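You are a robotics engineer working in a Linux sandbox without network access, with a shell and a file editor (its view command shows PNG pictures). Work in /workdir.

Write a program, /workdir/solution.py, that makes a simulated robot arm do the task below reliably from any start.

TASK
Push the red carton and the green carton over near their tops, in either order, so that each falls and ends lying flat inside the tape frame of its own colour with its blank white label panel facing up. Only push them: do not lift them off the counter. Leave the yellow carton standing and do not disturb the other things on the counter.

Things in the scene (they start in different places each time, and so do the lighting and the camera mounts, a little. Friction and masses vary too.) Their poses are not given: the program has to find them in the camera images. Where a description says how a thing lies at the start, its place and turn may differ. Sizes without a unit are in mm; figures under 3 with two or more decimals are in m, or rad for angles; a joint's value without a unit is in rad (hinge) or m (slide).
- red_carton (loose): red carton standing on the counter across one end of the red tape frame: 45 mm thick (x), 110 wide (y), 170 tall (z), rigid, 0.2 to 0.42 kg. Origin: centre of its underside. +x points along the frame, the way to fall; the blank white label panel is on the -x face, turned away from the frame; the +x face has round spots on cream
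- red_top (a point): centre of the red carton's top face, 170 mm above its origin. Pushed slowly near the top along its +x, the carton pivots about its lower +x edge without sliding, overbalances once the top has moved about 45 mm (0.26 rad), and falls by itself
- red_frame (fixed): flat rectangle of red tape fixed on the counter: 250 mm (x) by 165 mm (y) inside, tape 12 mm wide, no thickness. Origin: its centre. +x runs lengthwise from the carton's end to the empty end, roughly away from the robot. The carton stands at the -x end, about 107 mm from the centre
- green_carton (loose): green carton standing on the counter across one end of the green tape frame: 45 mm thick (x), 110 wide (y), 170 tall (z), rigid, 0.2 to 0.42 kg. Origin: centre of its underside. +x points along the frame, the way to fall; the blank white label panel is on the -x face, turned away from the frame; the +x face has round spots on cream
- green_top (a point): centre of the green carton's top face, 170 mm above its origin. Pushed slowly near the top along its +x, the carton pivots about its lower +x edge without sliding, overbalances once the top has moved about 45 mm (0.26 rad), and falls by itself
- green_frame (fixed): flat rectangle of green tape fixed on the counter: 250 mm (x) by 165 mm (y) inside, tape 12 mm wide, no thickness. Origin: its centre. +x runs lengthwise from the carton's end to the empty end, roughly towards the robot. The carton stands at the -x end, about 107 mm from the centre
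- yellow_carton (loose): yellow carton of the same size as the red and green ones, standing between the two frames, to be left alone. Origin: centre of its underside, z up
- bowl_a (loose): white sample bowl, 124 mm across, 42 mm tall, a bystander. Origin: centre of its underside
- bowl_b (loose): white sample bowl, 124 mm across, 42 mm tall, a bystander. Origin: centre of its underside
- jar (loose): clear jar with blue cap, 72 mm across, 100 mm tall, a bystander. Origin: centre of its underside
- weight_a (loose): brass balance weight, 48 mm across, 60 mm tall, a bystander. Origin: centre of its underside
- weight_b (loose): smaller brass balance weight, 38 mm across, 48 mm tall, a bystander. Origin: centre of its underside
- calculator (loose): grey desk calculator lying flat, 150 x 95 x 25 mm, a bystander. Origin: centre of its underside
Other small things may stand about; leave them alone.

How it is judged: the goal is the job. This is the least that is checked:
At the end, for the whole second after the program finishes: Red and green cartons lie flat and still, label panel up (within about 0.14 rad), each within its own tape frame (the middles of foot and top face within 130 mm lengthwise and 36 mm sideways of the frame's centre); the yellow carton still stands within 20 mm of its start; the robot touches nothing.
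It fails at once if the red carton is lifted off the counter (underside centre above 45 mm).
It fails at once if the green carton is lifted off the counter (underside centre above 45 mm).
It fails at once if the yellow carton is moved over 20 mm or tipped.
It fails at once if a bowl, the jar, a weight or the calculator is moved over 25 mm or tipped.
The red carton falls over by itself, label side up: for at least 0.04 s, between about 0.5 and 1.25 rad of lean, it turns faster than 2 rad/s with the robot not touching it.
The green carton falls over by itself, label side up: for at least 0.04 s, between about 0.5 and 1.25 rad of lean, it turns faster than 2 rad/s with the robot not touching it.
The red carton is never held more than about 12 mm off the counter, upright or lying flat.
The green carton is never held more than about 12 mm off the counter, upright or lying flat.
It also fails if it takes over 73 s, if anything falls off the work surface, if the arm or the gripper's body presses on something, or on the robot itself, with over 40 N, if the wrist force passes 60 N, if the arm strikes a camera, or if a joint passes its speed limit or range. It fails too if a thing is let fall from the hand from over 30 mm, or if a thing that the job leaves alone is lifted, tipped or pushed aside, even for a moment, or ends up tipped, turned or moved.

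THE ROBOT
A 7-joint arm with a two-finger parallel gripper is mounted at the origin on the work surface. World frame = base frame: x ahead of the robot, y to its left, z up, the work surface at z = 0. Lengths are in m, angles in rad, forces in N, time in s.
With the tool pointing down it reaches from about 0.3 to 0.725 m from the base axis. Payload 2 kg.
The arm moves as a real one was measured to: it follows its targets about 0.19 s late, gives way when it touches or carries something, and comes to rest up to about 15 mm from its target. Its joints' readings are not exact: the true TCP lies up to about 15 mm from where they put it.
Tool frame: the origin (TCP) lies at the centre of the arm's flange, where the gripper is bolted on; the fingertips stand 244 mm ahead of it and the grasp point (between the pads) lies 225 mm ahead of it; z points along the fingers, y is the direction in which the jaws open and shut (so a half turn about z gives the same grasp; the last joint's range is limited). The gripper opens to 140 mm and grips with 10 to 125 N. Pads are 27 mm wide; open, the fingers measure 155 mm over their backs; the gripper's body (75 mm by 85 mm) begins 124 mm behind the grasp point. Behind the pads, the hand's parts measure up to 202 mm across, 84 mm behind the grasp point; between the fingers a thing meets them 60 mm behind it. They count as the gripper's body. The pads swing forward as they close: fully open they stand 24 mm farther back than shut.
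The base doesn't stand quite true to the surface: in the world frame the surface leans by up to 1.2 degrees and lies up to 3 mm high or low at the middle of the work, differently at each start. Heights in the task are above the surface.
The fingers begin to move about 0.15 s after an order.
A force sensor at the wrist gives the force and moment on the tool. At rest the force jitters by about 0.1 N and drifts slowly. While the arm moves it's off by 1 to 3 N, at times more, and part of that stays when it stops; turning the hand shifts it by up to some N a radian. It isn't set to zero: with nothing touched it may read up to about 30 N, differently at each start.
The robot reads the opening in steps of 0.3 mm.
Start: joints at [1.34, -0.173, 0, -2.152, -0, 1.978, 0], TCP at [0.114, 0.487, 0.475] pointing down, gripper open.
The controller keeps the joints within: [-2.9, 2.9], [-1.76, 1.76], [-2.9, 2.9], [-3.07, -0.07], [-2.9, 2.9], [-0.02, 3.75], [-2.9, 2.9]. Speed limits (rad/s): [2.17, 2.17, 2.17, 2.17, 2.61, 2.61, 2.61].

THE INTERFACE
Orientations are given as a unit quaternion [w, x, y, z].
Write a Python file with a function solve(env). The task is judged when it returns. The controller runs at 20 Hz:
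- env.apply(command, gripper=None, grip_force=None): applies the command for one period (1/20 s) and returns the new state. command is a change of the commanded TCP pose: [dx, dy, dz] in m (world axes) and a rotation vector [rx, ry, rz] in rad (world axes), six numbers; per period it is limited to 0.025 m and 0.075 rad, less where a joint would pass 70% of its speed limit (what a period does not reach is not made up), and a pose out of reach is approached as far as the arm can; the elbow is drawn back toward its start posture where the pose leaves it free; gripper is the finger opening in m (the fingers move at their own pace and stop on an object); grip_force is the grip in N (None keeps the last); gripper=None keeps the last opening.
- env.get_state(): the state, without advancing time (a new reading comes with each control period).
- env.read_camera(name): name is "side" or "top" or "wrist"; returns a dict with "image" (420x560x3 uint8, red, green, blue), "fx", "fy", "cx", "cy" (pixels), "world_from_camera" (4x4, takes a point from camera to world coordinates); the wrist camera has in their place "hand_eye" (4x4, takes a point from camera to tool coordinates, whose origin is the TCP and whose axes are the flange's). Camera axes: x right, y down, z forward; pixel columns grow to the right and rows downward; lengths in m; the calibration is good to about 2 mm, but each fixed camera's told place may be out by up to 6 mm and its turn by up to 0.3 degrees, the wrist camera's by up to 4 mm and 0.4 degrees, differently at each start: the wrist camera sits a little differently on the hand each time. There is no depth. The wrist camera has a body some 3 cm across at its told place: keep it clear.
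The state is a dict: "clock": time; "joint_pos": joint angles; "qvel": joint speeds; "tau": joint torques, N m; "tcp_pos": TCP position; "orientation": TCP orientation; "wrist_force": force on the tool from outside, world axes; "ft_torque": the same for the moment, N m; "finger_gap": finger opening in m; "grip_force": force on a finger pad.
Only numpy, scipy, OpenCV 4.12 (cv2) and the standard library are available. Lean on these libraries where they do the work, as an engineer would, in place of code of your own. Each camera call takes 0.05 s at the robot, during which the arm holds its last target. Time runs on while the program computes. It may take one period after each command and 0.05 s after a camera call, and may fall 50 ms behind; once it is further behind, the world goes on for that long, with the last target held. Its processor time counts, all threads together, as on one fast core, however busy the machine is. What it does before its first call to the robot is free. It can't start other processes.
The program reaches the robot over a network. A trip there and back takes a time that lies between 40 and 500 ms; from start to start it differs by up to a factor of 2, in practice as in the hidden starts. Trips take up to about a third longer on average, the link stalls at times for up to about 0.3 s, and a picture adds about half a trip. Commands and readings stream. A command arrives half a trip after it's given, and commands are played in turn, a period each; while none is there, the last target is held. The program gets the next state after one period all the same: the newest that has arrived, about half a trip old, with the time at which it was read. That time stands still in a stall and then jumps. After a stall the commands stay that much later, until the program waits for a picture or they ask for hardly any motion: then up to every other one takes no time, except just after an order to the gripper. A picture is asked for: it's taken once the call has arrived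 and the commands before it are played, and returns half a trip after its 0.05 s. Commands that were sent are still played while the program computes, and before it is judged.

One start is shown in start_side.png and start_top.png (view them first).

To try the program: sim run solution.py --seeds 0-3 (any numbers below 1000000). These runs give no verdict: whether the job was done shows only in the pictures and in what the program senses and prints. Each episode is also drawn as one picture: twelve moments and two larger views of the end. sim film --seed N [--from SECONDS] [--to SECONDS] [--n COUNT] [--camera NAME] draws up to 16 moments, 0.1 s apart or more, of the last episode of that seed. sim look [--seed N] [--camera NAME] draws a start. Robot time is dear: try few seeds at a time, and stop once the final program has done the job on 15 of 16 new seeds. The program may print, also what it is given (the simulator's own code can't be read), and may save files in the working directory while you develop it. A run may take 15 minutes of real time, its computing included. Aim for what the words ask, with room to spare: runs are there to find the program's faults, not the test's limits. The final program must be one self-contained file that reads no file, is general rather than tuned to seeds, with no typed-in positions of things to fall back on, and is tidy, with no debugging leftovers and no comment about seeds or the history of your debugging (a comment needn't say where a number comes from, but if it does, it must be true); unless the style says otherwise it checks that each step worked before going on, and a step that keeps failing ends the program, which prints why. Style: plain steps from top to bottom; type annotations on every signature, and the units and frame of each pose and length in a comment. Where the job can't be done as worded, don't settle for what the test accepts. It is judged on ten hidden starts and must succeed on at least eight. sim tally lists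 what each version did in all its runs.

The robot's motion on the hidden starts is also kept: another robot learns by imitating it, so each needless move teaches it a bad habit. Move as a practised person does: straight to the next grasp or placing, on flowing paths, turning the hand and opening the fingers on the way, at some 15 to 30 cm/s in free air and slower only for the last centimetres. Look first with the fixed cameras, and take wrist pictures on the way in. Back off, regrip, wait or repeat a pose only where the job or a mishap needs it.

View /workdir/start_side.png

View /workdir/start_top.png

```bash
cd /workdir; ls -la; sim --help; sim run --help; sim look --help; sim film --help; nproc; python3 -V
```

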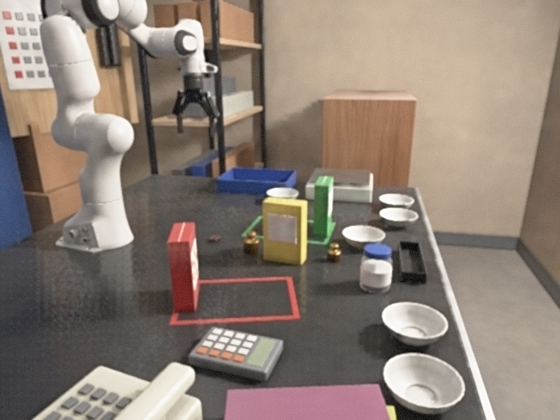

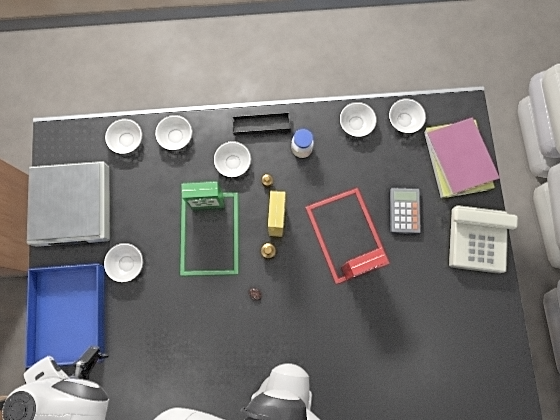

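```text
total 664
drwxr-xr-x  3 agent agent   4096 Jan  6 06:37 .
drwxr-xr-x 23 root  root    4096 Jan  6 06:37 ..
drwxr-xr-x  2 agent agent   4096 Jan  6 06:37 pics
-rw-r--r--  1 agent agent 329984 Jan  1  1970 start_side.png
-rw-r--r--  1 agent agent 334205 Jan  1  1970 start_top.png
usage: sim [-h] {run,look,film,tally} ...

positional arguments:
  {run,look,film,tally}

options:
  -h, --help            show this help message and exit
usage: sim run [-h] [--seeds SEEDS] [--film] program

positional arguments:
  program

options:
  -h, --help     show this help message and exit
  --seeds SEEDS
  --film
usage: sim look [-h] [--seed SEED] [--camera CAMERA]

options:
  -h, --help       show this help message and exit
  --seed SEED
  --camera CAMERA
usage: sim film [-h] [--seed SEED] [--from START] [--to STOP] [--n N]
                [--camera CAMERA]

options:
  -h, --help       show this help message and exit
  --seed SEED
  --from START
  --to STOP
  --n N
  --camera CAMERA
4
Python 3.13.15
```

```bash
cd /workdir; cat > grab.py <<'E'
import numpy as np, pickle, time, os
def solve(env):
    d={n:env.read_camera(n) for n in ("top","side","wrist")}
    d["state"]=env.get_state()
    os.makedirs("data",exist_ok=True)
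    k=len(os.listdir("data"))
    pickle.dump(d,open(f"data/s{time.time_ns()}.pkl","wb"))
    np.set_printoptions(precision=4,suppress=True)
    for n in ("top","side","wrist"): print(n,{k:v for k,v in d[n].items() if k!="image"})
    print(d["state"])
E
sim run grab.py --seeds 0-1; ls -la data pics; sim look --seed 2 --camera top; sim look --seed 2 --camera wrist
```

```text
seed 0: ran (2.03 s)
  peaks (forces smoothed over 0.04 s; joint_speed as a share of its limit): {'wrist_N': 0.06, 'joint_speed': 0.0}
  printed:
    top {'fx': 490.41277647456195, 'fy': 490.41277647456195, 'cx': 276.6667123742192, 'cy': 210.26799314368787, 'world_from_camera': array([[-0.0201, -0.9747,  0.2226,  0.2254],
           [-0.9997,  0.0226,  0.0086, -0.0451],
           [-0.0134, -0.2224, -0.9749,  1.6015],
           [ 0.    ,  0.    ,  0.    ,  1.    ]])}
    side {'fx': 426.8901386130495, 'fy': 426.8901386130495, 'cx': 285.06062191454555, 'cy': 213.93672165555898, 'world_from_camera': array([[ 0.976 ,  0.0789, -0.2029,  0.797 ],
           [ 0.2174, -0.3021,  0.9282, -1.0881],
           [ 0.0119, -0.95  , -0.312 ,  0.4806],
           [ 0.    ,  0.    ,  0.    ,  1.    ]])}
    wrist {'fx': 421.7316497861881, 'fy': 421.7316497861881, 'cx': 277.95580702526314, 'cy': 217.4570464590131, 'hand_eye': array([[ 0.0015,  0.9796,  0.201 , -0.067 ],
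           [-1.    ,  0.0014,  0.0006, -0.0202],
           [ 0.0003, -0.201 ,  0.9796,  0.0201],
           [ 0.    ,  0.    ,  0.    ,  1.    ]])}
    {'clock': 0.6667, 'joint_pos': array([ 1.34  , -0.1743, -0.0004, -2.151 ,  0.    ,  1.9786,  0.    ]), 'qvel': array([-0.0024, -0.0001, -0.0001,  0.0015,  0.0011, -0.0003, -0.0009]), 'tau': array([ -0.0303, -25.49  ,  -0.2223,  23.5614,   0.6365,   2.4322,
            -0.0802]), 'tcp_pos': array([0.1146, 0.4867, 0.4759]), 'orientation': array([-0.0006,  0.7839,  0.6208,  0.0007]), 'wrist_force': array([  7.1182,  13.9737, -23.3191]), 'ft_torque': array([ 0.3658, -0.4611, -0.1489]), 'grip_force': 0.0, 'finger_gap': 0.139988}
seed 1: ran (2.26 s)
  peaks (forces smoothed over 0.04 s; joint_speed as a share of its limit): {'wrist_N': 0.05, 'joint_speed': 0.0}
  printed:
    top {'fx': 490.41277647456195, 'fy': 490.41277647456195, 'cx': 276.6667123742192, 'cy': 210.26799314368787, 'world_from_camera': array([[-0.0347, -0.9768,  0.2113,  0.2333],
           [-0.9994,  0.0354, -0.0005, -0.0153],
           [-0.007 , -0.2112, -0.9774,  1.626 ],
           [ 0.    ,  0.    ,  0.    ,  1.    ]])}
    side {'fx': 426.8901386130495, 'fy': 426.8901386130495, 'cx': 285.06062191454555, 'cy': 213.93672165555898, 'world_from_camera': array([[ 0.9775,  0.0296, -0.2089,  0.8044],
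           [ 0.2066, -0.3367,  0.9187, -1.0675],
           [-0.0431, -0.9412, -0.3352,  0.5024],
           [ 0.    ,  0.    ,  0.    ,  1.    ]])}
    wrist {'fx': 421.7316497861881, 'fy': 421.7316497861881, 'cx': 277.95580702526314, 'cy': 217.4570464590131, 'hand_eye': array([[ 0.0015,  0.9796,  0.201 , -0.067 ],
           [-1.    ,  0.0014,  0.0006, -0.0202],
           [ 0.0003, -0.201 ,  0.9796,  0.0201],
           [ 0.    ,  0.    ,  0.    ,  1.    ]])}
    {'clock': 0.875, 'joint_pos': array([ 1.34  , -0.1743, -0.0003, -2.151 ,  0.    ,  1.9786, -0.    ]), 'qvel': array([-0.001 ,  0.0029, -0.002 ,  0.0009, -0.0014,  0.0007,  0.0027]), 'tau': array([ -0.39  , -25.037 ,  -0.6276,  23.6667,   0.6315,   2.4737,
            -0.038 ]), 'tcp_pos': array([0.1146, 0.4867, 0.4759]), 'orientation': array([-0.0006,  0.7839,  0.6209,  0.0007]), 'wrist_force': array([  1.8747, -13.3529,  -6.0842]), 'ft_torque': array([-0.1563,  0.0389, -0.1365]), 'grip_force': 0.0, 'finger_gap': 0.139988}
2 run
data:
total 4152
drwxr-xr-x 2 agent agent    4096 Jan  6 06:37 .
drwxr-xr-x 4 agent agent    4096 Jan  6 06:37 ..
-rw-r--r-- 1 agent agent 2118434 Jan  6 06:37 s1799217446270171154.pkl
-rw-r--r-- 1 agent agent 2118434 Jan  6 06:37 s1799217446497199163.pkl

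pics:
total 8
drwxr-xr-x 2 agent agent 4096 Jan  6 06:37 .
drwxr-xr-x 4 agent agent 4096 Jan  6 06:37 ..
picture: /workdir/pics/look_1.png
picture: /workdir/pics/look_2.png
```

```bash
cd /workdir; sed -i '/print/d' grab.py; sim run grab.py --seeds 2-11 | grep seed; cat > mont.py <<'E'
import pickle,glob,cv2,numpy as np
D=[pickle.load(open(f,'rb')) for f in sorted(glob.glob('data/s*.pkl'))]
for n in ('top','side','wrist'):
    ims=[d[n]['image'][:,:,::-1] for d in D]
    cv2.imwrite(f'pics/m_{n}.png',np.vstack([np.hstack(ims[i:i+3]) for i in range(0,12,3)]))
E
python3 mont.py
```

View /workdir/pics/m_top.png

View /workdir/pics/m_side.png

View /workdir/pics/look_2.png

```text
seed 2: ran (2.33 s)
seed 3: ran (2.2 s)
seed 4: ran (2.39 s)
seed 5: ran (2.09 s)
seed 6: ran (2.29 s)
seed 7: ran (2.16 s)
seed 8: ran (2.1 s)
seed 9: ran (2.45 s)
seed 10: ran (2.0 s)
seed 11: ran (2.13 s)
```

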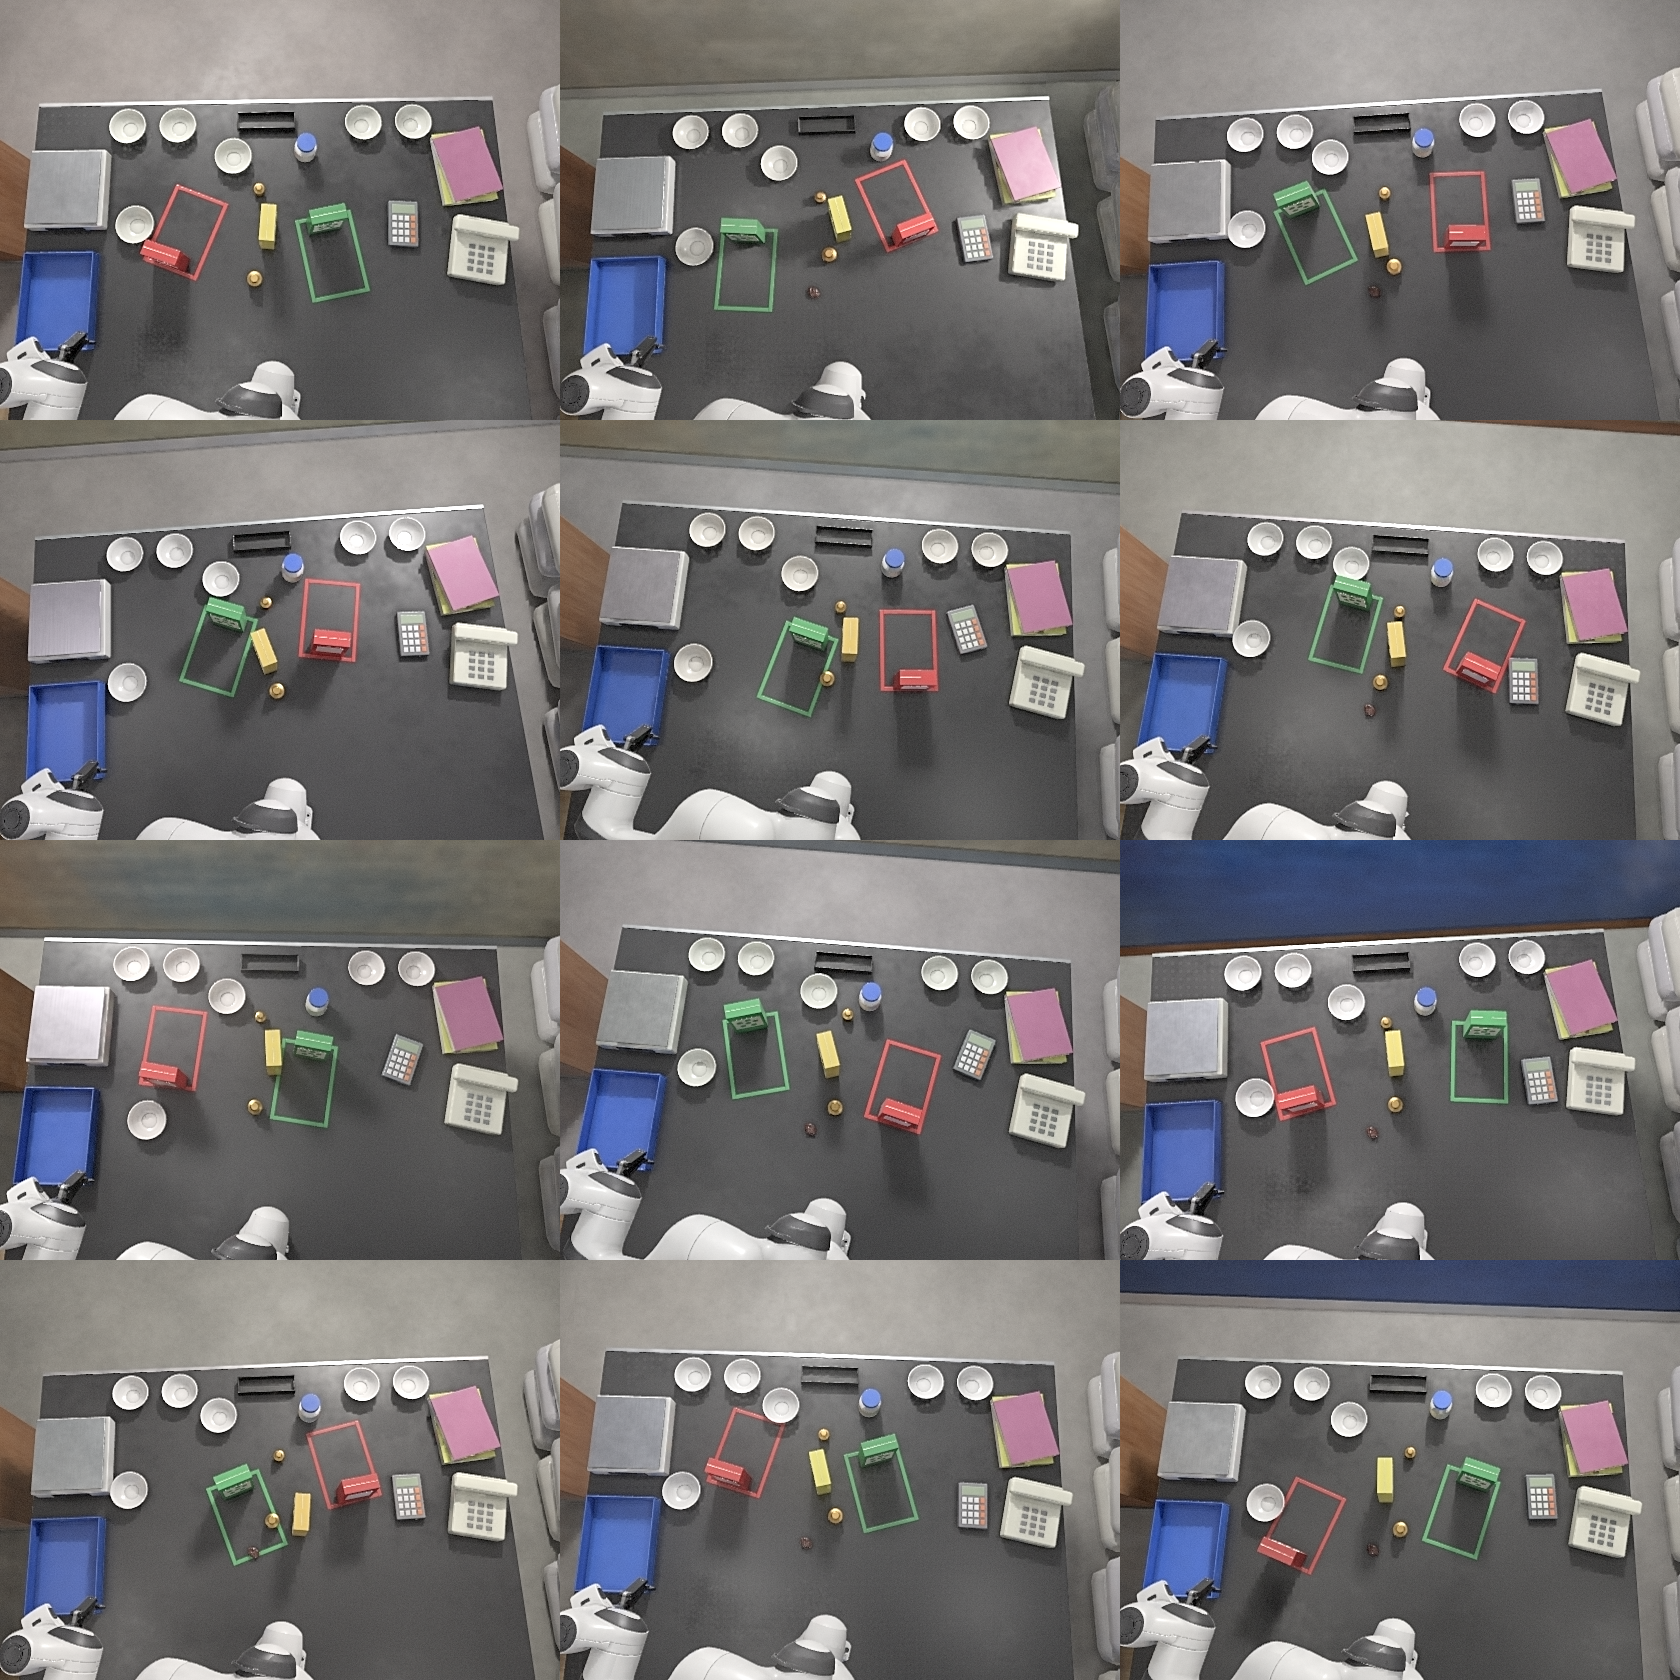

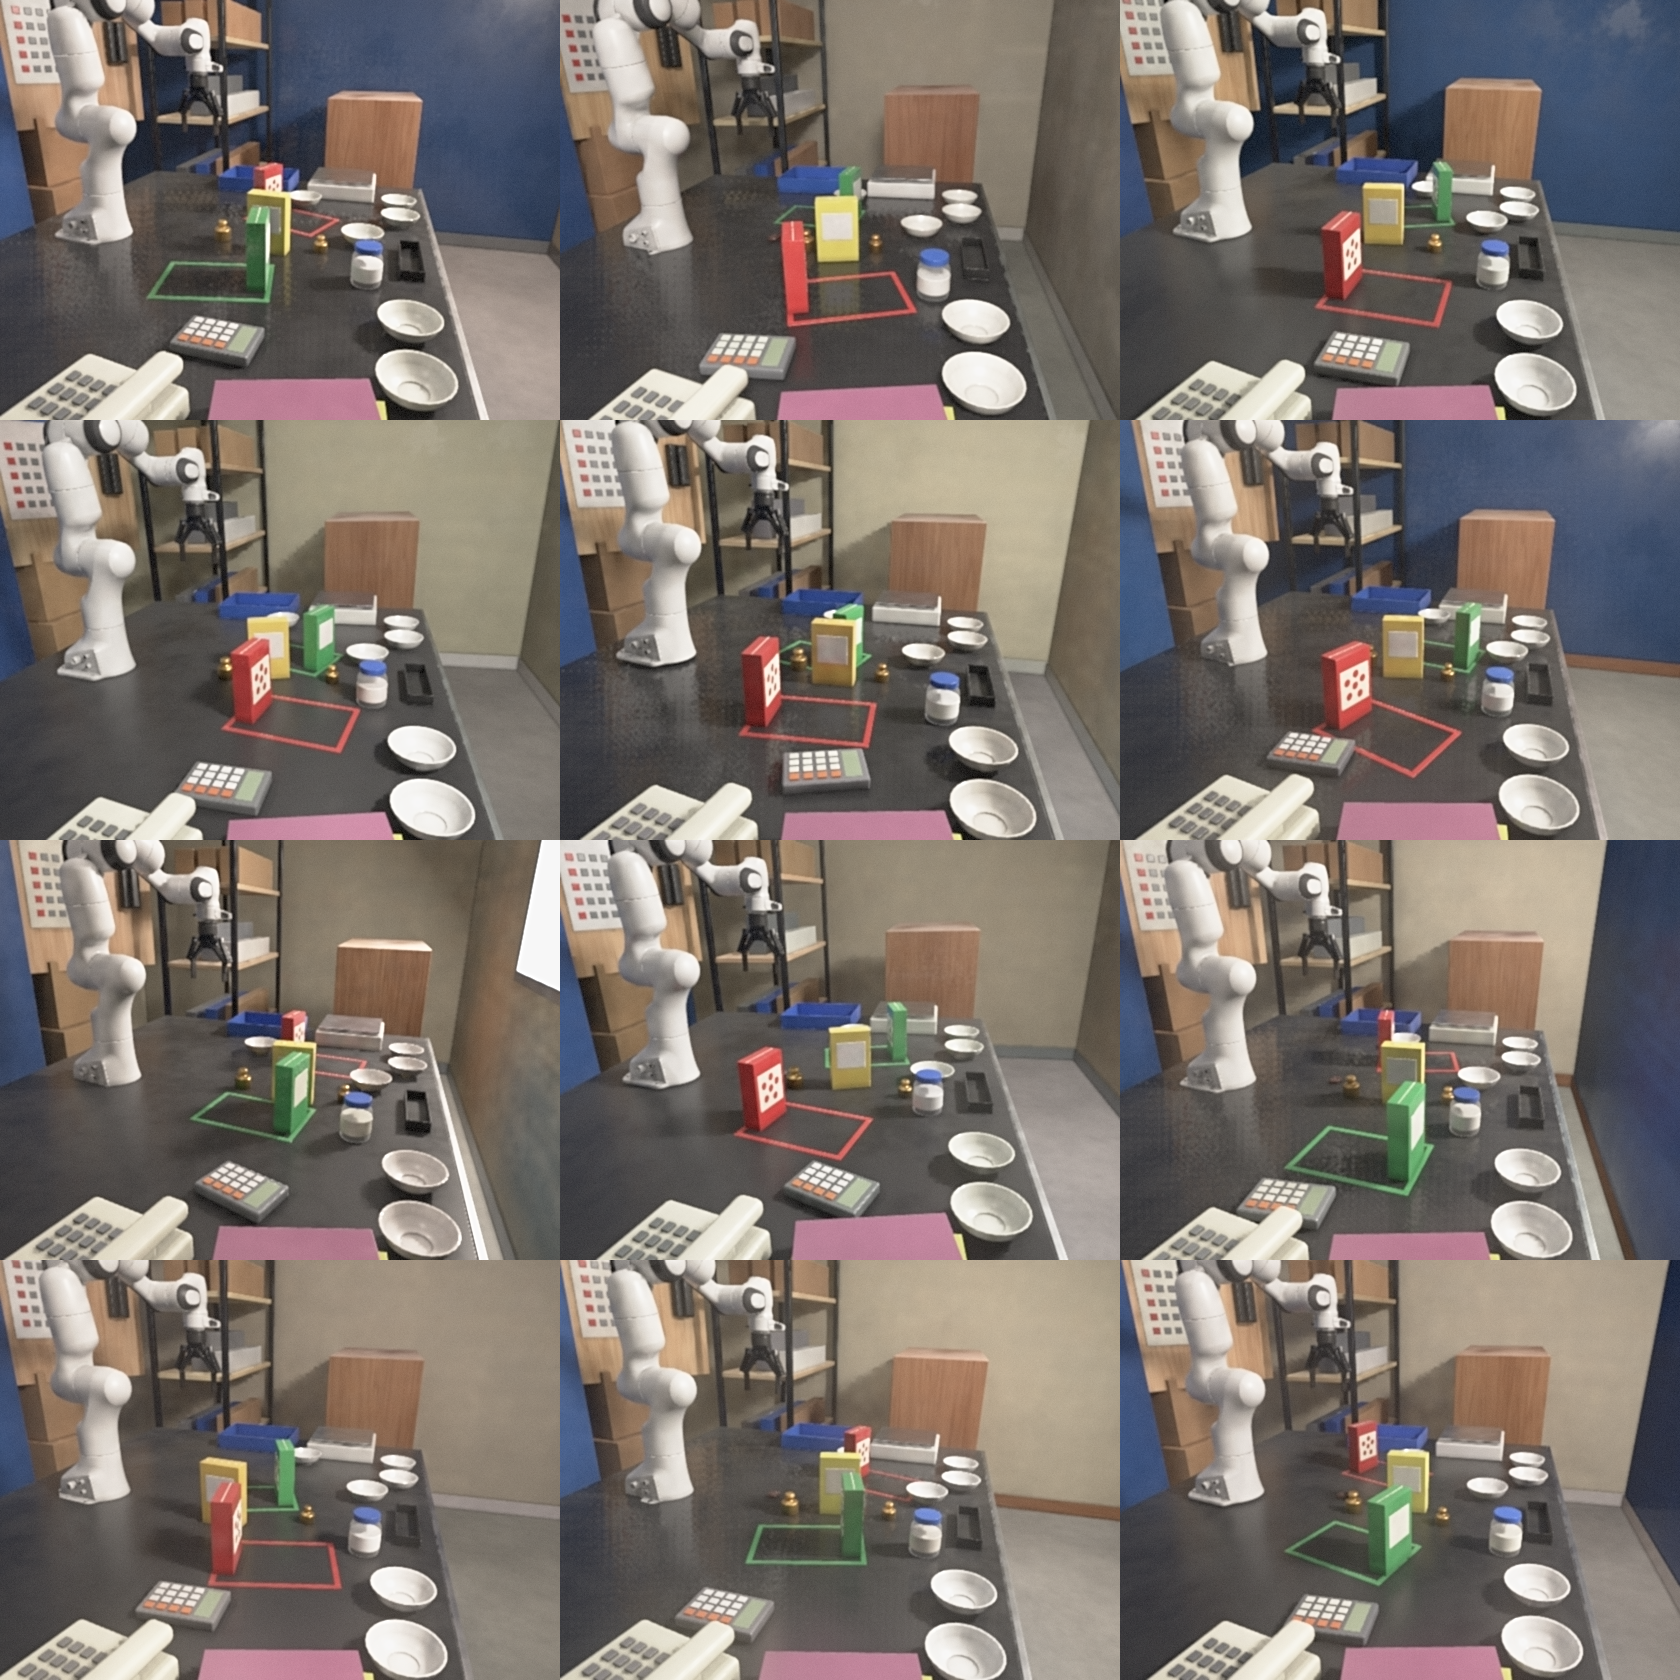

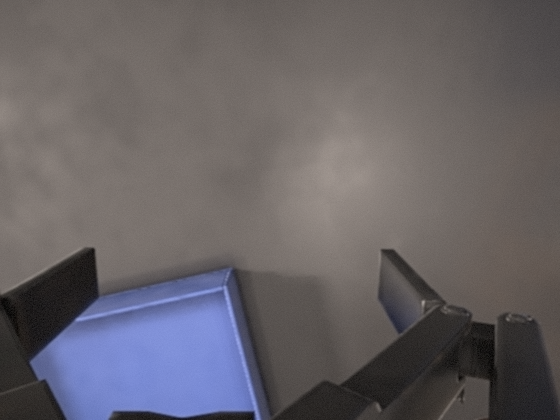

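```bash
cd /workdir; cat > z.py <<'E'
import pickle,glob,cv2,numpy as np
D=[pickle.load(open(f,'rb')) for f in sorted(glob.glob('data/s*.pkl'))]
rows=[]
for i in (9,6,1):
    im=D[i]['top']['image'][130:330,120:440]
    f=im.astype(np.float32);R,G,B=f[...,0],f[...,1],f[...,2]
    r=(R-np.maximum(G,B)-np.abs(G-B))/(R+30); g=(G-np.maximum(R,B))/(G+30)
    s=np.clip(np.dstack([0*r,g*3,r*2])*255,0,255).astype(np.uint8)
    rows.append(cv2.resize(np.hstack([im[:,:,::-1],s]),None,fx=3,fy=3,interpolation=cv2.INTER_NEAREST))
cv2.imwrite('pics/z.png',np.vstack(rows))
E
python3 z.py
```

View /workdir/pics/z.png

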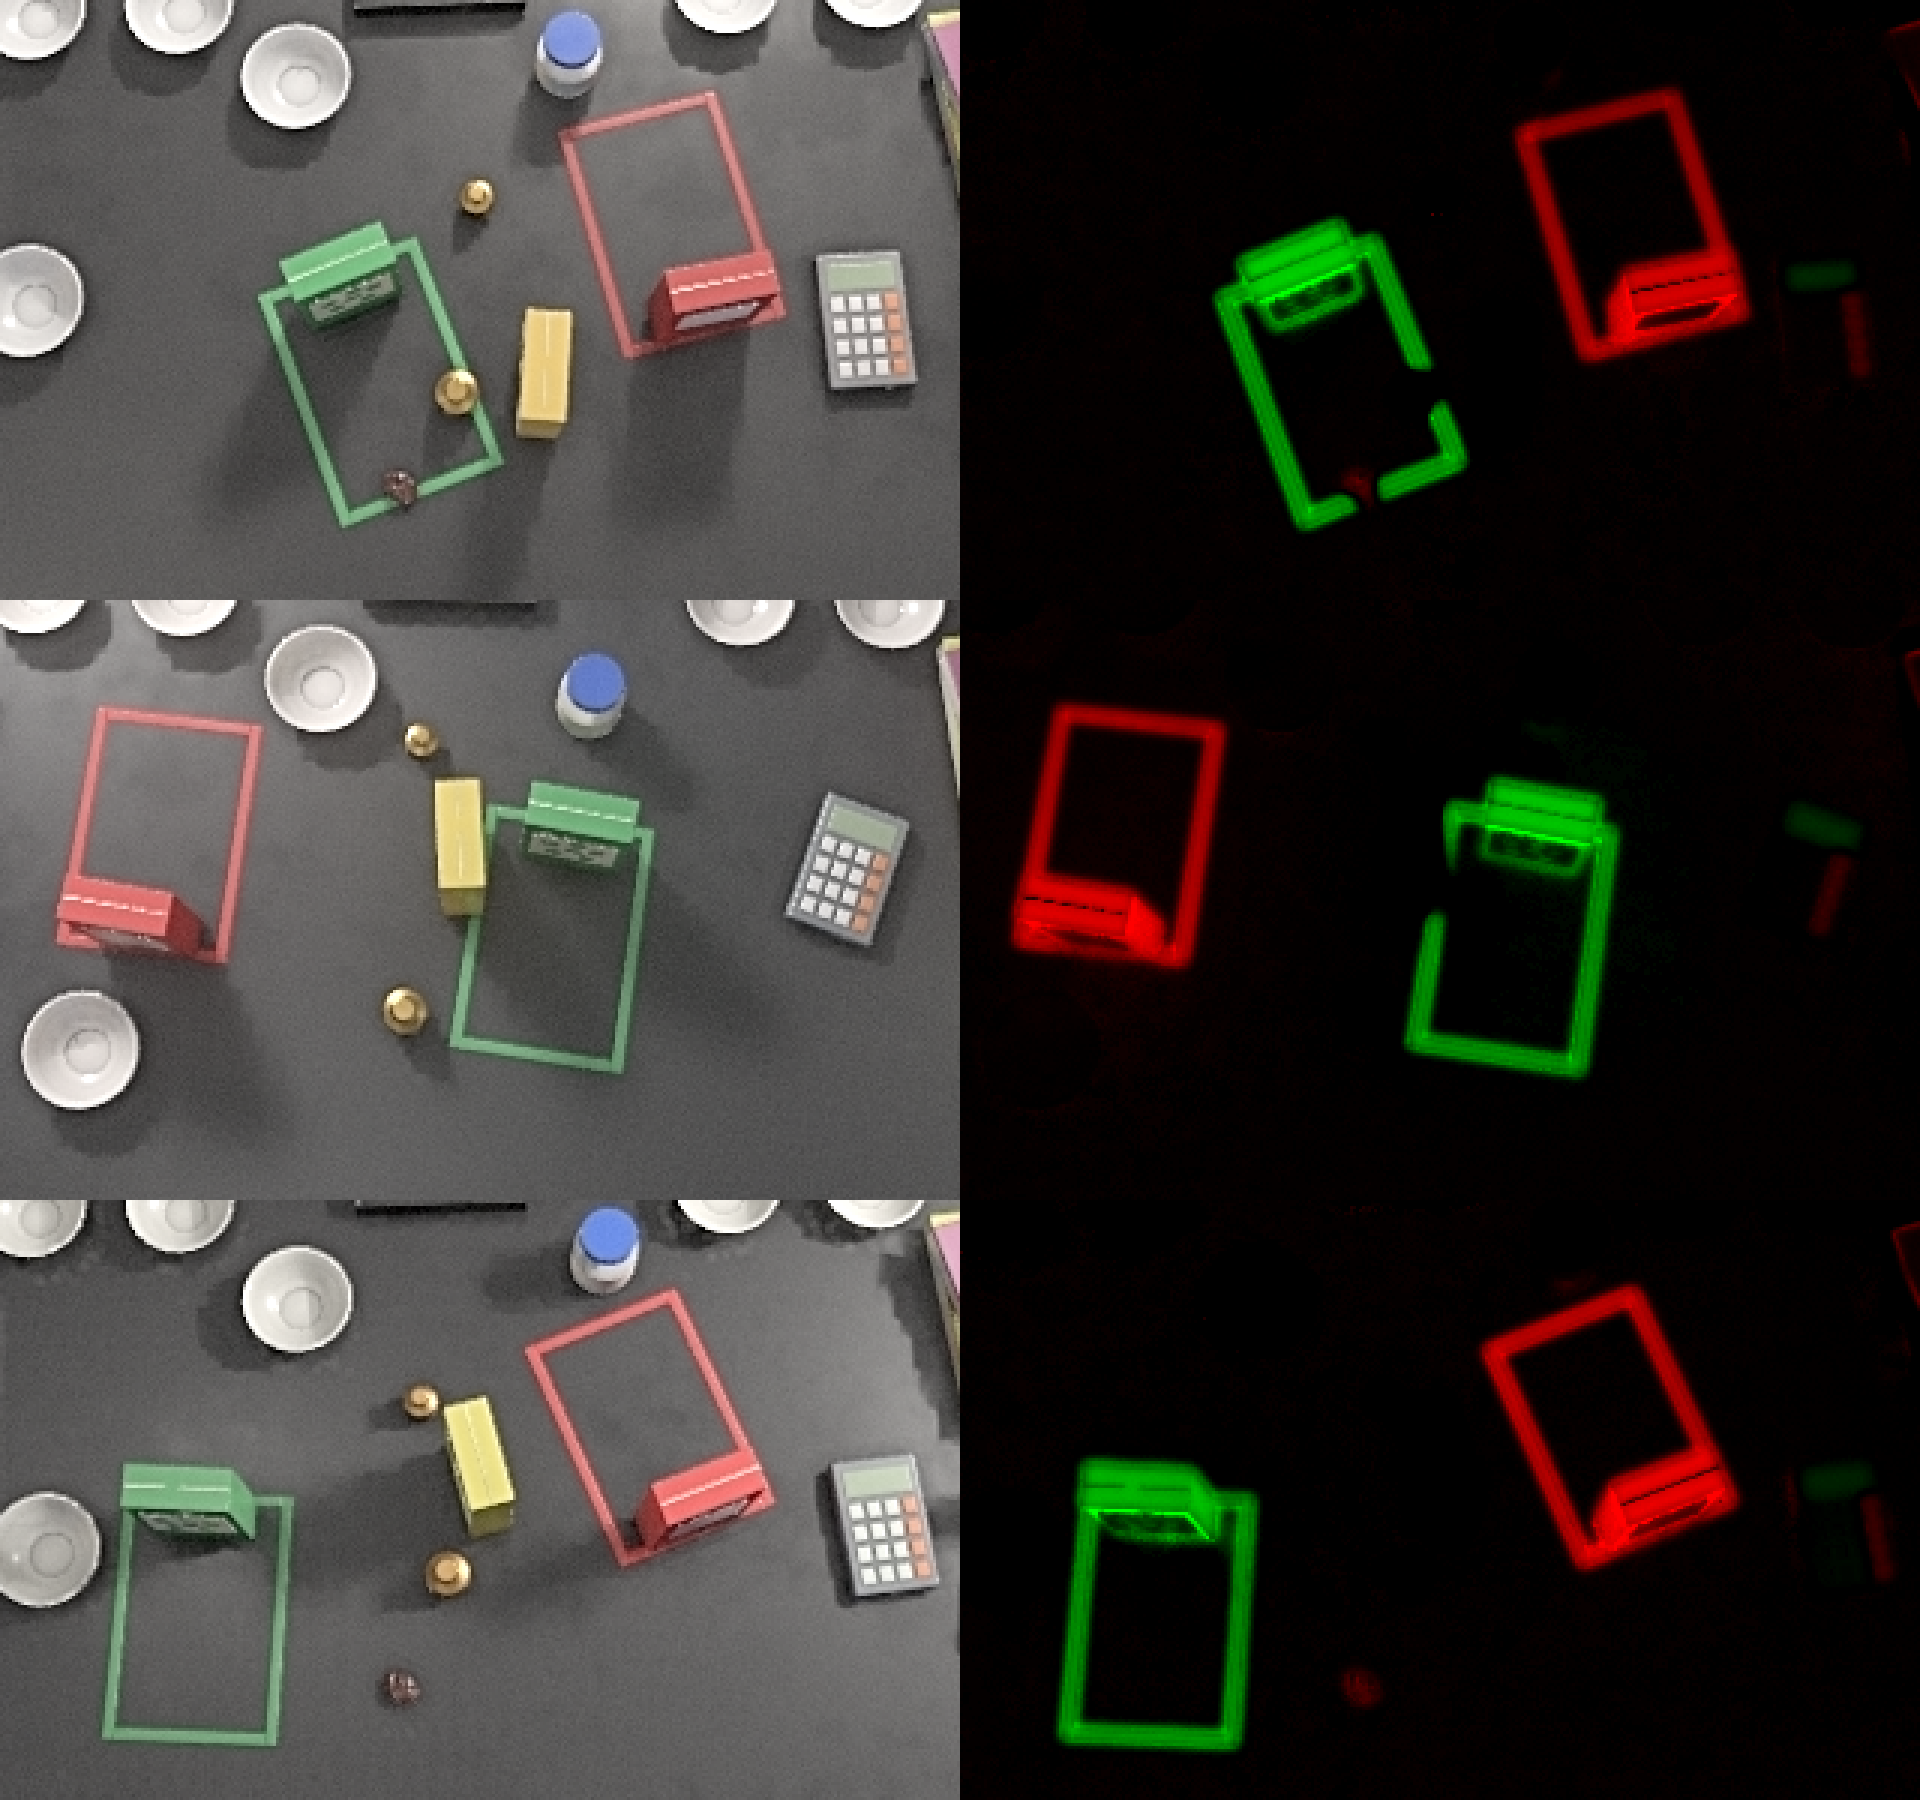

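```bash
cd /workdir; cat > perc.py <<'E'
from dataclasses import dataclass
from itertools import product
import cv2, numpy as np
from scipy.ndimage import map_coordinates
from scipy.optimize import least_squares
from scipy.spatial.transform import Rotation
CARTON=np.array([.045,.110,.170]); FRAME=np.array([.250,.165]); TAPE=.012
@dataclass
class View:
    image: np.ndarray; K: np.ndarray; pose: np.ndarray
    def project(s,p):
        c=(p-s.pose[:3,3])@s.pose[:3,:3]@s.K.T
        return c[:,:2]/c[:,2:]
    def on_plane(s,px,z):
        r=np.c_[px,np.ones(len(px))]@np.linalg.inv(s.K).T@s.pose[:3,:3].T
        return s.pose[:3,3]+r*((z-s.pose[2,3])/r[:,2:])
def view(d): return View(d['image'],np.array([[d['fx'],0,d['cx']],[0,d['fy'],d['cy']],[0,0,1]]),d.get('world_from_camera'))
def chroma(im,c):
    r,g,b=cv2.split(im.astype(np.float32))
    return r-np.maximum(g,b)-np.abs(g-b) if c=='red' else g-np.maximum(r,b)
def mask(im,c):
    return (chroma(im,c)/(im.max(2)+30.)>(.2 if c=='red' else .11)).astype(np.uint8)
def Rz(a): return np.array([[np.cos(a),-np.sin(a),0],[np.sin(a),np.cos(a),0],[0,0,1]])
def find_frame(v,c):
    m=mask(v.image,c)
    n,lab=cv2.connectedComponents(cv2.dilate(m,np.ones((15,15),np.uint8)))
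    m&=lab==np.bincount(lab[m>0]).argmax()
    body=cv2.morphologyEx(cv2.morphologyEx(m,cv2.MORPH_CLOSE,np.ones((5,5))),cv2.MORPH_OPEN,np.ones((9,9)))
    tape=v.on_plane(np.argwhere((m>0)&(cv2.dilate(body,np.ones((5,5)))==0))[:,::-1],0)
    bod=v.on_plane(np.argwhere(body)[:,::-1],.085).mean(0)
    ctr=np.array(cv2.minAreaRect(v.on_plane(np.argwhere(m)[:,::-1],0)[:,:2].astype(np.float32))[0])
    d=tape.mean(0)-bod
    def res(p):
        l=(tape-[p[0],p[1],0])@Rz(p[2])
        return (np.abs(l[:,:2])-(FRAME+TAPE)/2).max(1)
    s=least_squares(res,[*ctr,np.arctan2(d[1],d[0])],loss='soft_l1',f_scale=.004)
    return np.array([s.x[0],s.x[1],0,s.x[2]]),np.mean(np.abs(s.fun)<TAPE),len(tape)
def corners(p,size): return np.array(list(product((-.5,.5),(-.5,.5),(0,1))))*size@Rz(p[3]).T+p[:3]
def fit_box(v,c,p0,size,sig,reaches,dbg=None):
    sc=cv2.GaussianBlur(chroma(v.image,c).clip(0),(0,0),.8); p=p0.copy()
    for reach in reaches:
        px=v.project(corners(p,size)); h=cv2.convexHull(px.astype(np.float32),returnPoints=False).ravel()
        a,b=h,np.roll(h,-1); e=px[b]-px[a]; L=np.linalg.norm(e,axis=1)
        k=np.maximum((L/L.sum()*120).astype(int),1)
        t=np.concatenate([(np.arange(i)+.5)/i for i in k])[:,None]
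        a,b=np.repeat(a,k),np.repeat(b,k); n=np.repeat(np.c_[e[:,1],-e[:,0]]/L[:,None],k,0)
        pts=px[a]*(1-t)+px[b]*t
        off=np.linspace(-reach,reach,4*reach+1)
        q=pts[:,None]+n[:,None]*off[:,None]
        prof=map_coordinates(sc,[q[...,1],q[...,0]],order=1,mode='nearest')
        drop=-np.gradient(prof,off,axis=1)
        j=(drop*np.exp(-.5*(off/reach)**2)).argmax(1); i=np.arange(len(j))
        ok=drop[i,j]>2
        tgt=q[i,j]
        def res(x):
            px=v.project(corners(x,size))
            return np.r_[(((px[a]*(1-t)+px[b]*t)-tgt)*n).sum(1)[ok],(x-p0)/sig]
        s=least_squares(res,p,loss='cauchy',f_scale=max(reach/4,.7),x_scale=sig,xtol=1e-4,ftol=1e-3); p=s.x
    if dbg is not None: dbg.append(tgt[ok])
    return p,np.sum(np.abs(s.fun[:-4])<1.5)/len(ok)
E
cat > t1.py <<'E'
from perc import *
import pickle,glob,time
np.set_printoptions(precision=3,suppress=True)
D=[pickle.load(open(f,'rb')) for f in sorted(glob.glob('data/s*.pkl'))]
ims=[]
for i,d in enumerate(D):
    v=view(d['top']); im=cv2.resize(v.image[130:330,120:440,::-1],None,fx=2,fy=2)
    for c in('red','green'):
        t=time.time();f,q,n=find_frame(v,c)
        p0=f.copy();p0[:3]+=Rz(f[3])@[-.107,0,0]
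        p,qq=fit_box(v,c,p0,CARTON,np.array([.01,.01,.002,.1]),(5,3,2));t=time.time()-t
        print(i,c,f,round(q,2),n,'rel',(p-f)[:3]@Rz(f[3]),round(p[3]-f[3],3),round(qq,2),'r=%.3f'%np.hypot(*p[:2]),'az %.2f'%np.arctan2(p[1],p[0]),'%.0fms'%(t*1e3))
        for P in (corners(p,CARTON),corners(f,np.r_[FRAME+TAPE,0])):
            h=cv2.convexHull(((v.project(P)-[120,130]+.25)*2*16).astype(np.int32)); cv2.polylines(im,[h],True,(255,255,0),1,cv2.LINE_AA,4)
    ims.append(im)
cv2.imwrite('pics/z.png',np.vstack([np.hstack(ims[i:i+3]) for i in range(0,12,3)]))
E
python3 t1.py
```

View /workdir/pics/z.png

```text
0 red [ 0.528  0.273  0.    -0.39 ] 0.98 1182 rel [-0.101  0.005 -0.   ] 0.019 0.95 r=0.538 az 0.63 34ms
0 green [ 0.437 -0.208  0.    -2.963] 0.99 1253 rel [-0.104 -0.003  0.   ] -0.0 0.93 r=0.570 az -0.33 23ms
1 red [ 0.598 -0.218  0.     0.362] 0.99 1094 rel [-0.108  0.003  0.   ] 0.054 0.85 r=0.557 az -0.47 27ms
1 green [0.399 0.291 0.    3.067] 0.97 1261 rel [-0.112 -0.     0.   ] 0.007 0.93 r=0.584 az 0.51 26ms
2 red [ 0.579 -0.244  0.    -0.037] 1.0 1014 rel [-0.139  0.018  0.152] -0.033 0.92 r=0.493 az -0.47 28ms
2 green [ 0.523  0.246  0.    -2.765] 0.84 1467 rel [-0.116  0.002  0.   ] -0.059 0.93 r=0.693 az 0.43 27ms
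3 red [ 0.603 -0.21   0.    -0.172] 1.0 950 rel [-0.101  0.002  0.   ] -0.023 0.85 r=0.539 az -0.36 29ms
3 green [0.531 0.169 0.    2.769] 0.98 1165 rel [-0.103  0.005  0.   ] 0.0 0.96 r=0.637 az 0.20 27ms
4 red [ 0.521 -0.249  0.     0.062] 1.0 1235 rel [-0.115 -0.003  0.001] 0.022 0.93 r=0.482 az -0.57 28ms
4 green [0.432 0.115 0.    2.867] 1.0 1099 rel [-0.102  0.007 -0.   ] 0.009 0.97 r=0.534 az 0.15 26ms
5 red [ 0.564 -0.306  0.    -0.371] 0.99 1171 rel [-0.141  0.006  0.154] -0.004 0.91 r=0.501 az -0.52 29ms
5 green [0.586 0.167 0.    2.955] 0.88 1225 rel [-0.104  0.004  0.001] -0.02 0.95 r=0.702 az 0.21 27ms
6 red [ 0.598  0.317  0.    -0.101] 1.0 969 rel [-0.108 -0.005 -0.   ] -0.072 0.78 r=0.587 az 0.58 27ms
6 green [ 0.488 -0.125  0.     3.002] 0.94 1241 rel [-0.096  0.001  0.041] -0.042 0.97 r=0.599 az -0.24 28ms
7 red [ 0.492 -0.232  0.    -0.218] 0.99 1311 rel [-0.122 -0.003  0.069] -0.014 0.92 r=0.426 az -0.51 29ms
7 green [ 0.554  0.267  0.    -2.889] 0.92 1423 rel [-0.109  0.001 -0.   ] 0.036 0.94 r=0.722 az 0.42 29ms
8 red [0.532 0.292 0.    0.232] 1.0 1092 rel [-0.134 -0.02   0.147] -0.01 0.92 r=0.473 az 0.54 26ms
8 green [ 0.526 -0.316  0.     3.037] 0.81 1419 rel [-0.103 -0.005  0.022] 0.0 0.93 r=0.707 az -0.47 29ms
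9 red [ 0.614 -0.252  0.     0.22 ] 1.0 965 rel [-0.106 -0.001  0.   ] -0.042 0.81 r=0.580 az -0.49 29ms
9 green [ 0.448  0.084  0.    -2.806] 0.95 1165 rel [-0.093  0.005  0.042] 0.013 1.0 r=0.549 az 0.20 29ms
10 red [ 0.622  0.281  0.    -0.286] 1.0 999 rel [-0.098  0.005 -0.   ] -0.009 0.71 r=0.615 az 0.53 28ms
10 green [ 0.513 -0.18   0.    -2.868] 0.94 1373 rel [-0.096  0.003  0.04 ] 0.013 0.91 r=0.626 az -0.25 31ms
11 red [ 0.386  0.296  0.    -0.375] 1.0 1039 rel [-0.108 -0.001 -0.   ] 0.024 0.99 r=0.439 az 0.87 26ms
11 green [ 0.45  -0.228  0.     2.845] 0.86 1521 rel [-0.114  0.004  0.   ] 0.003 0.9 r=0.618 az -0.44 27ms
```

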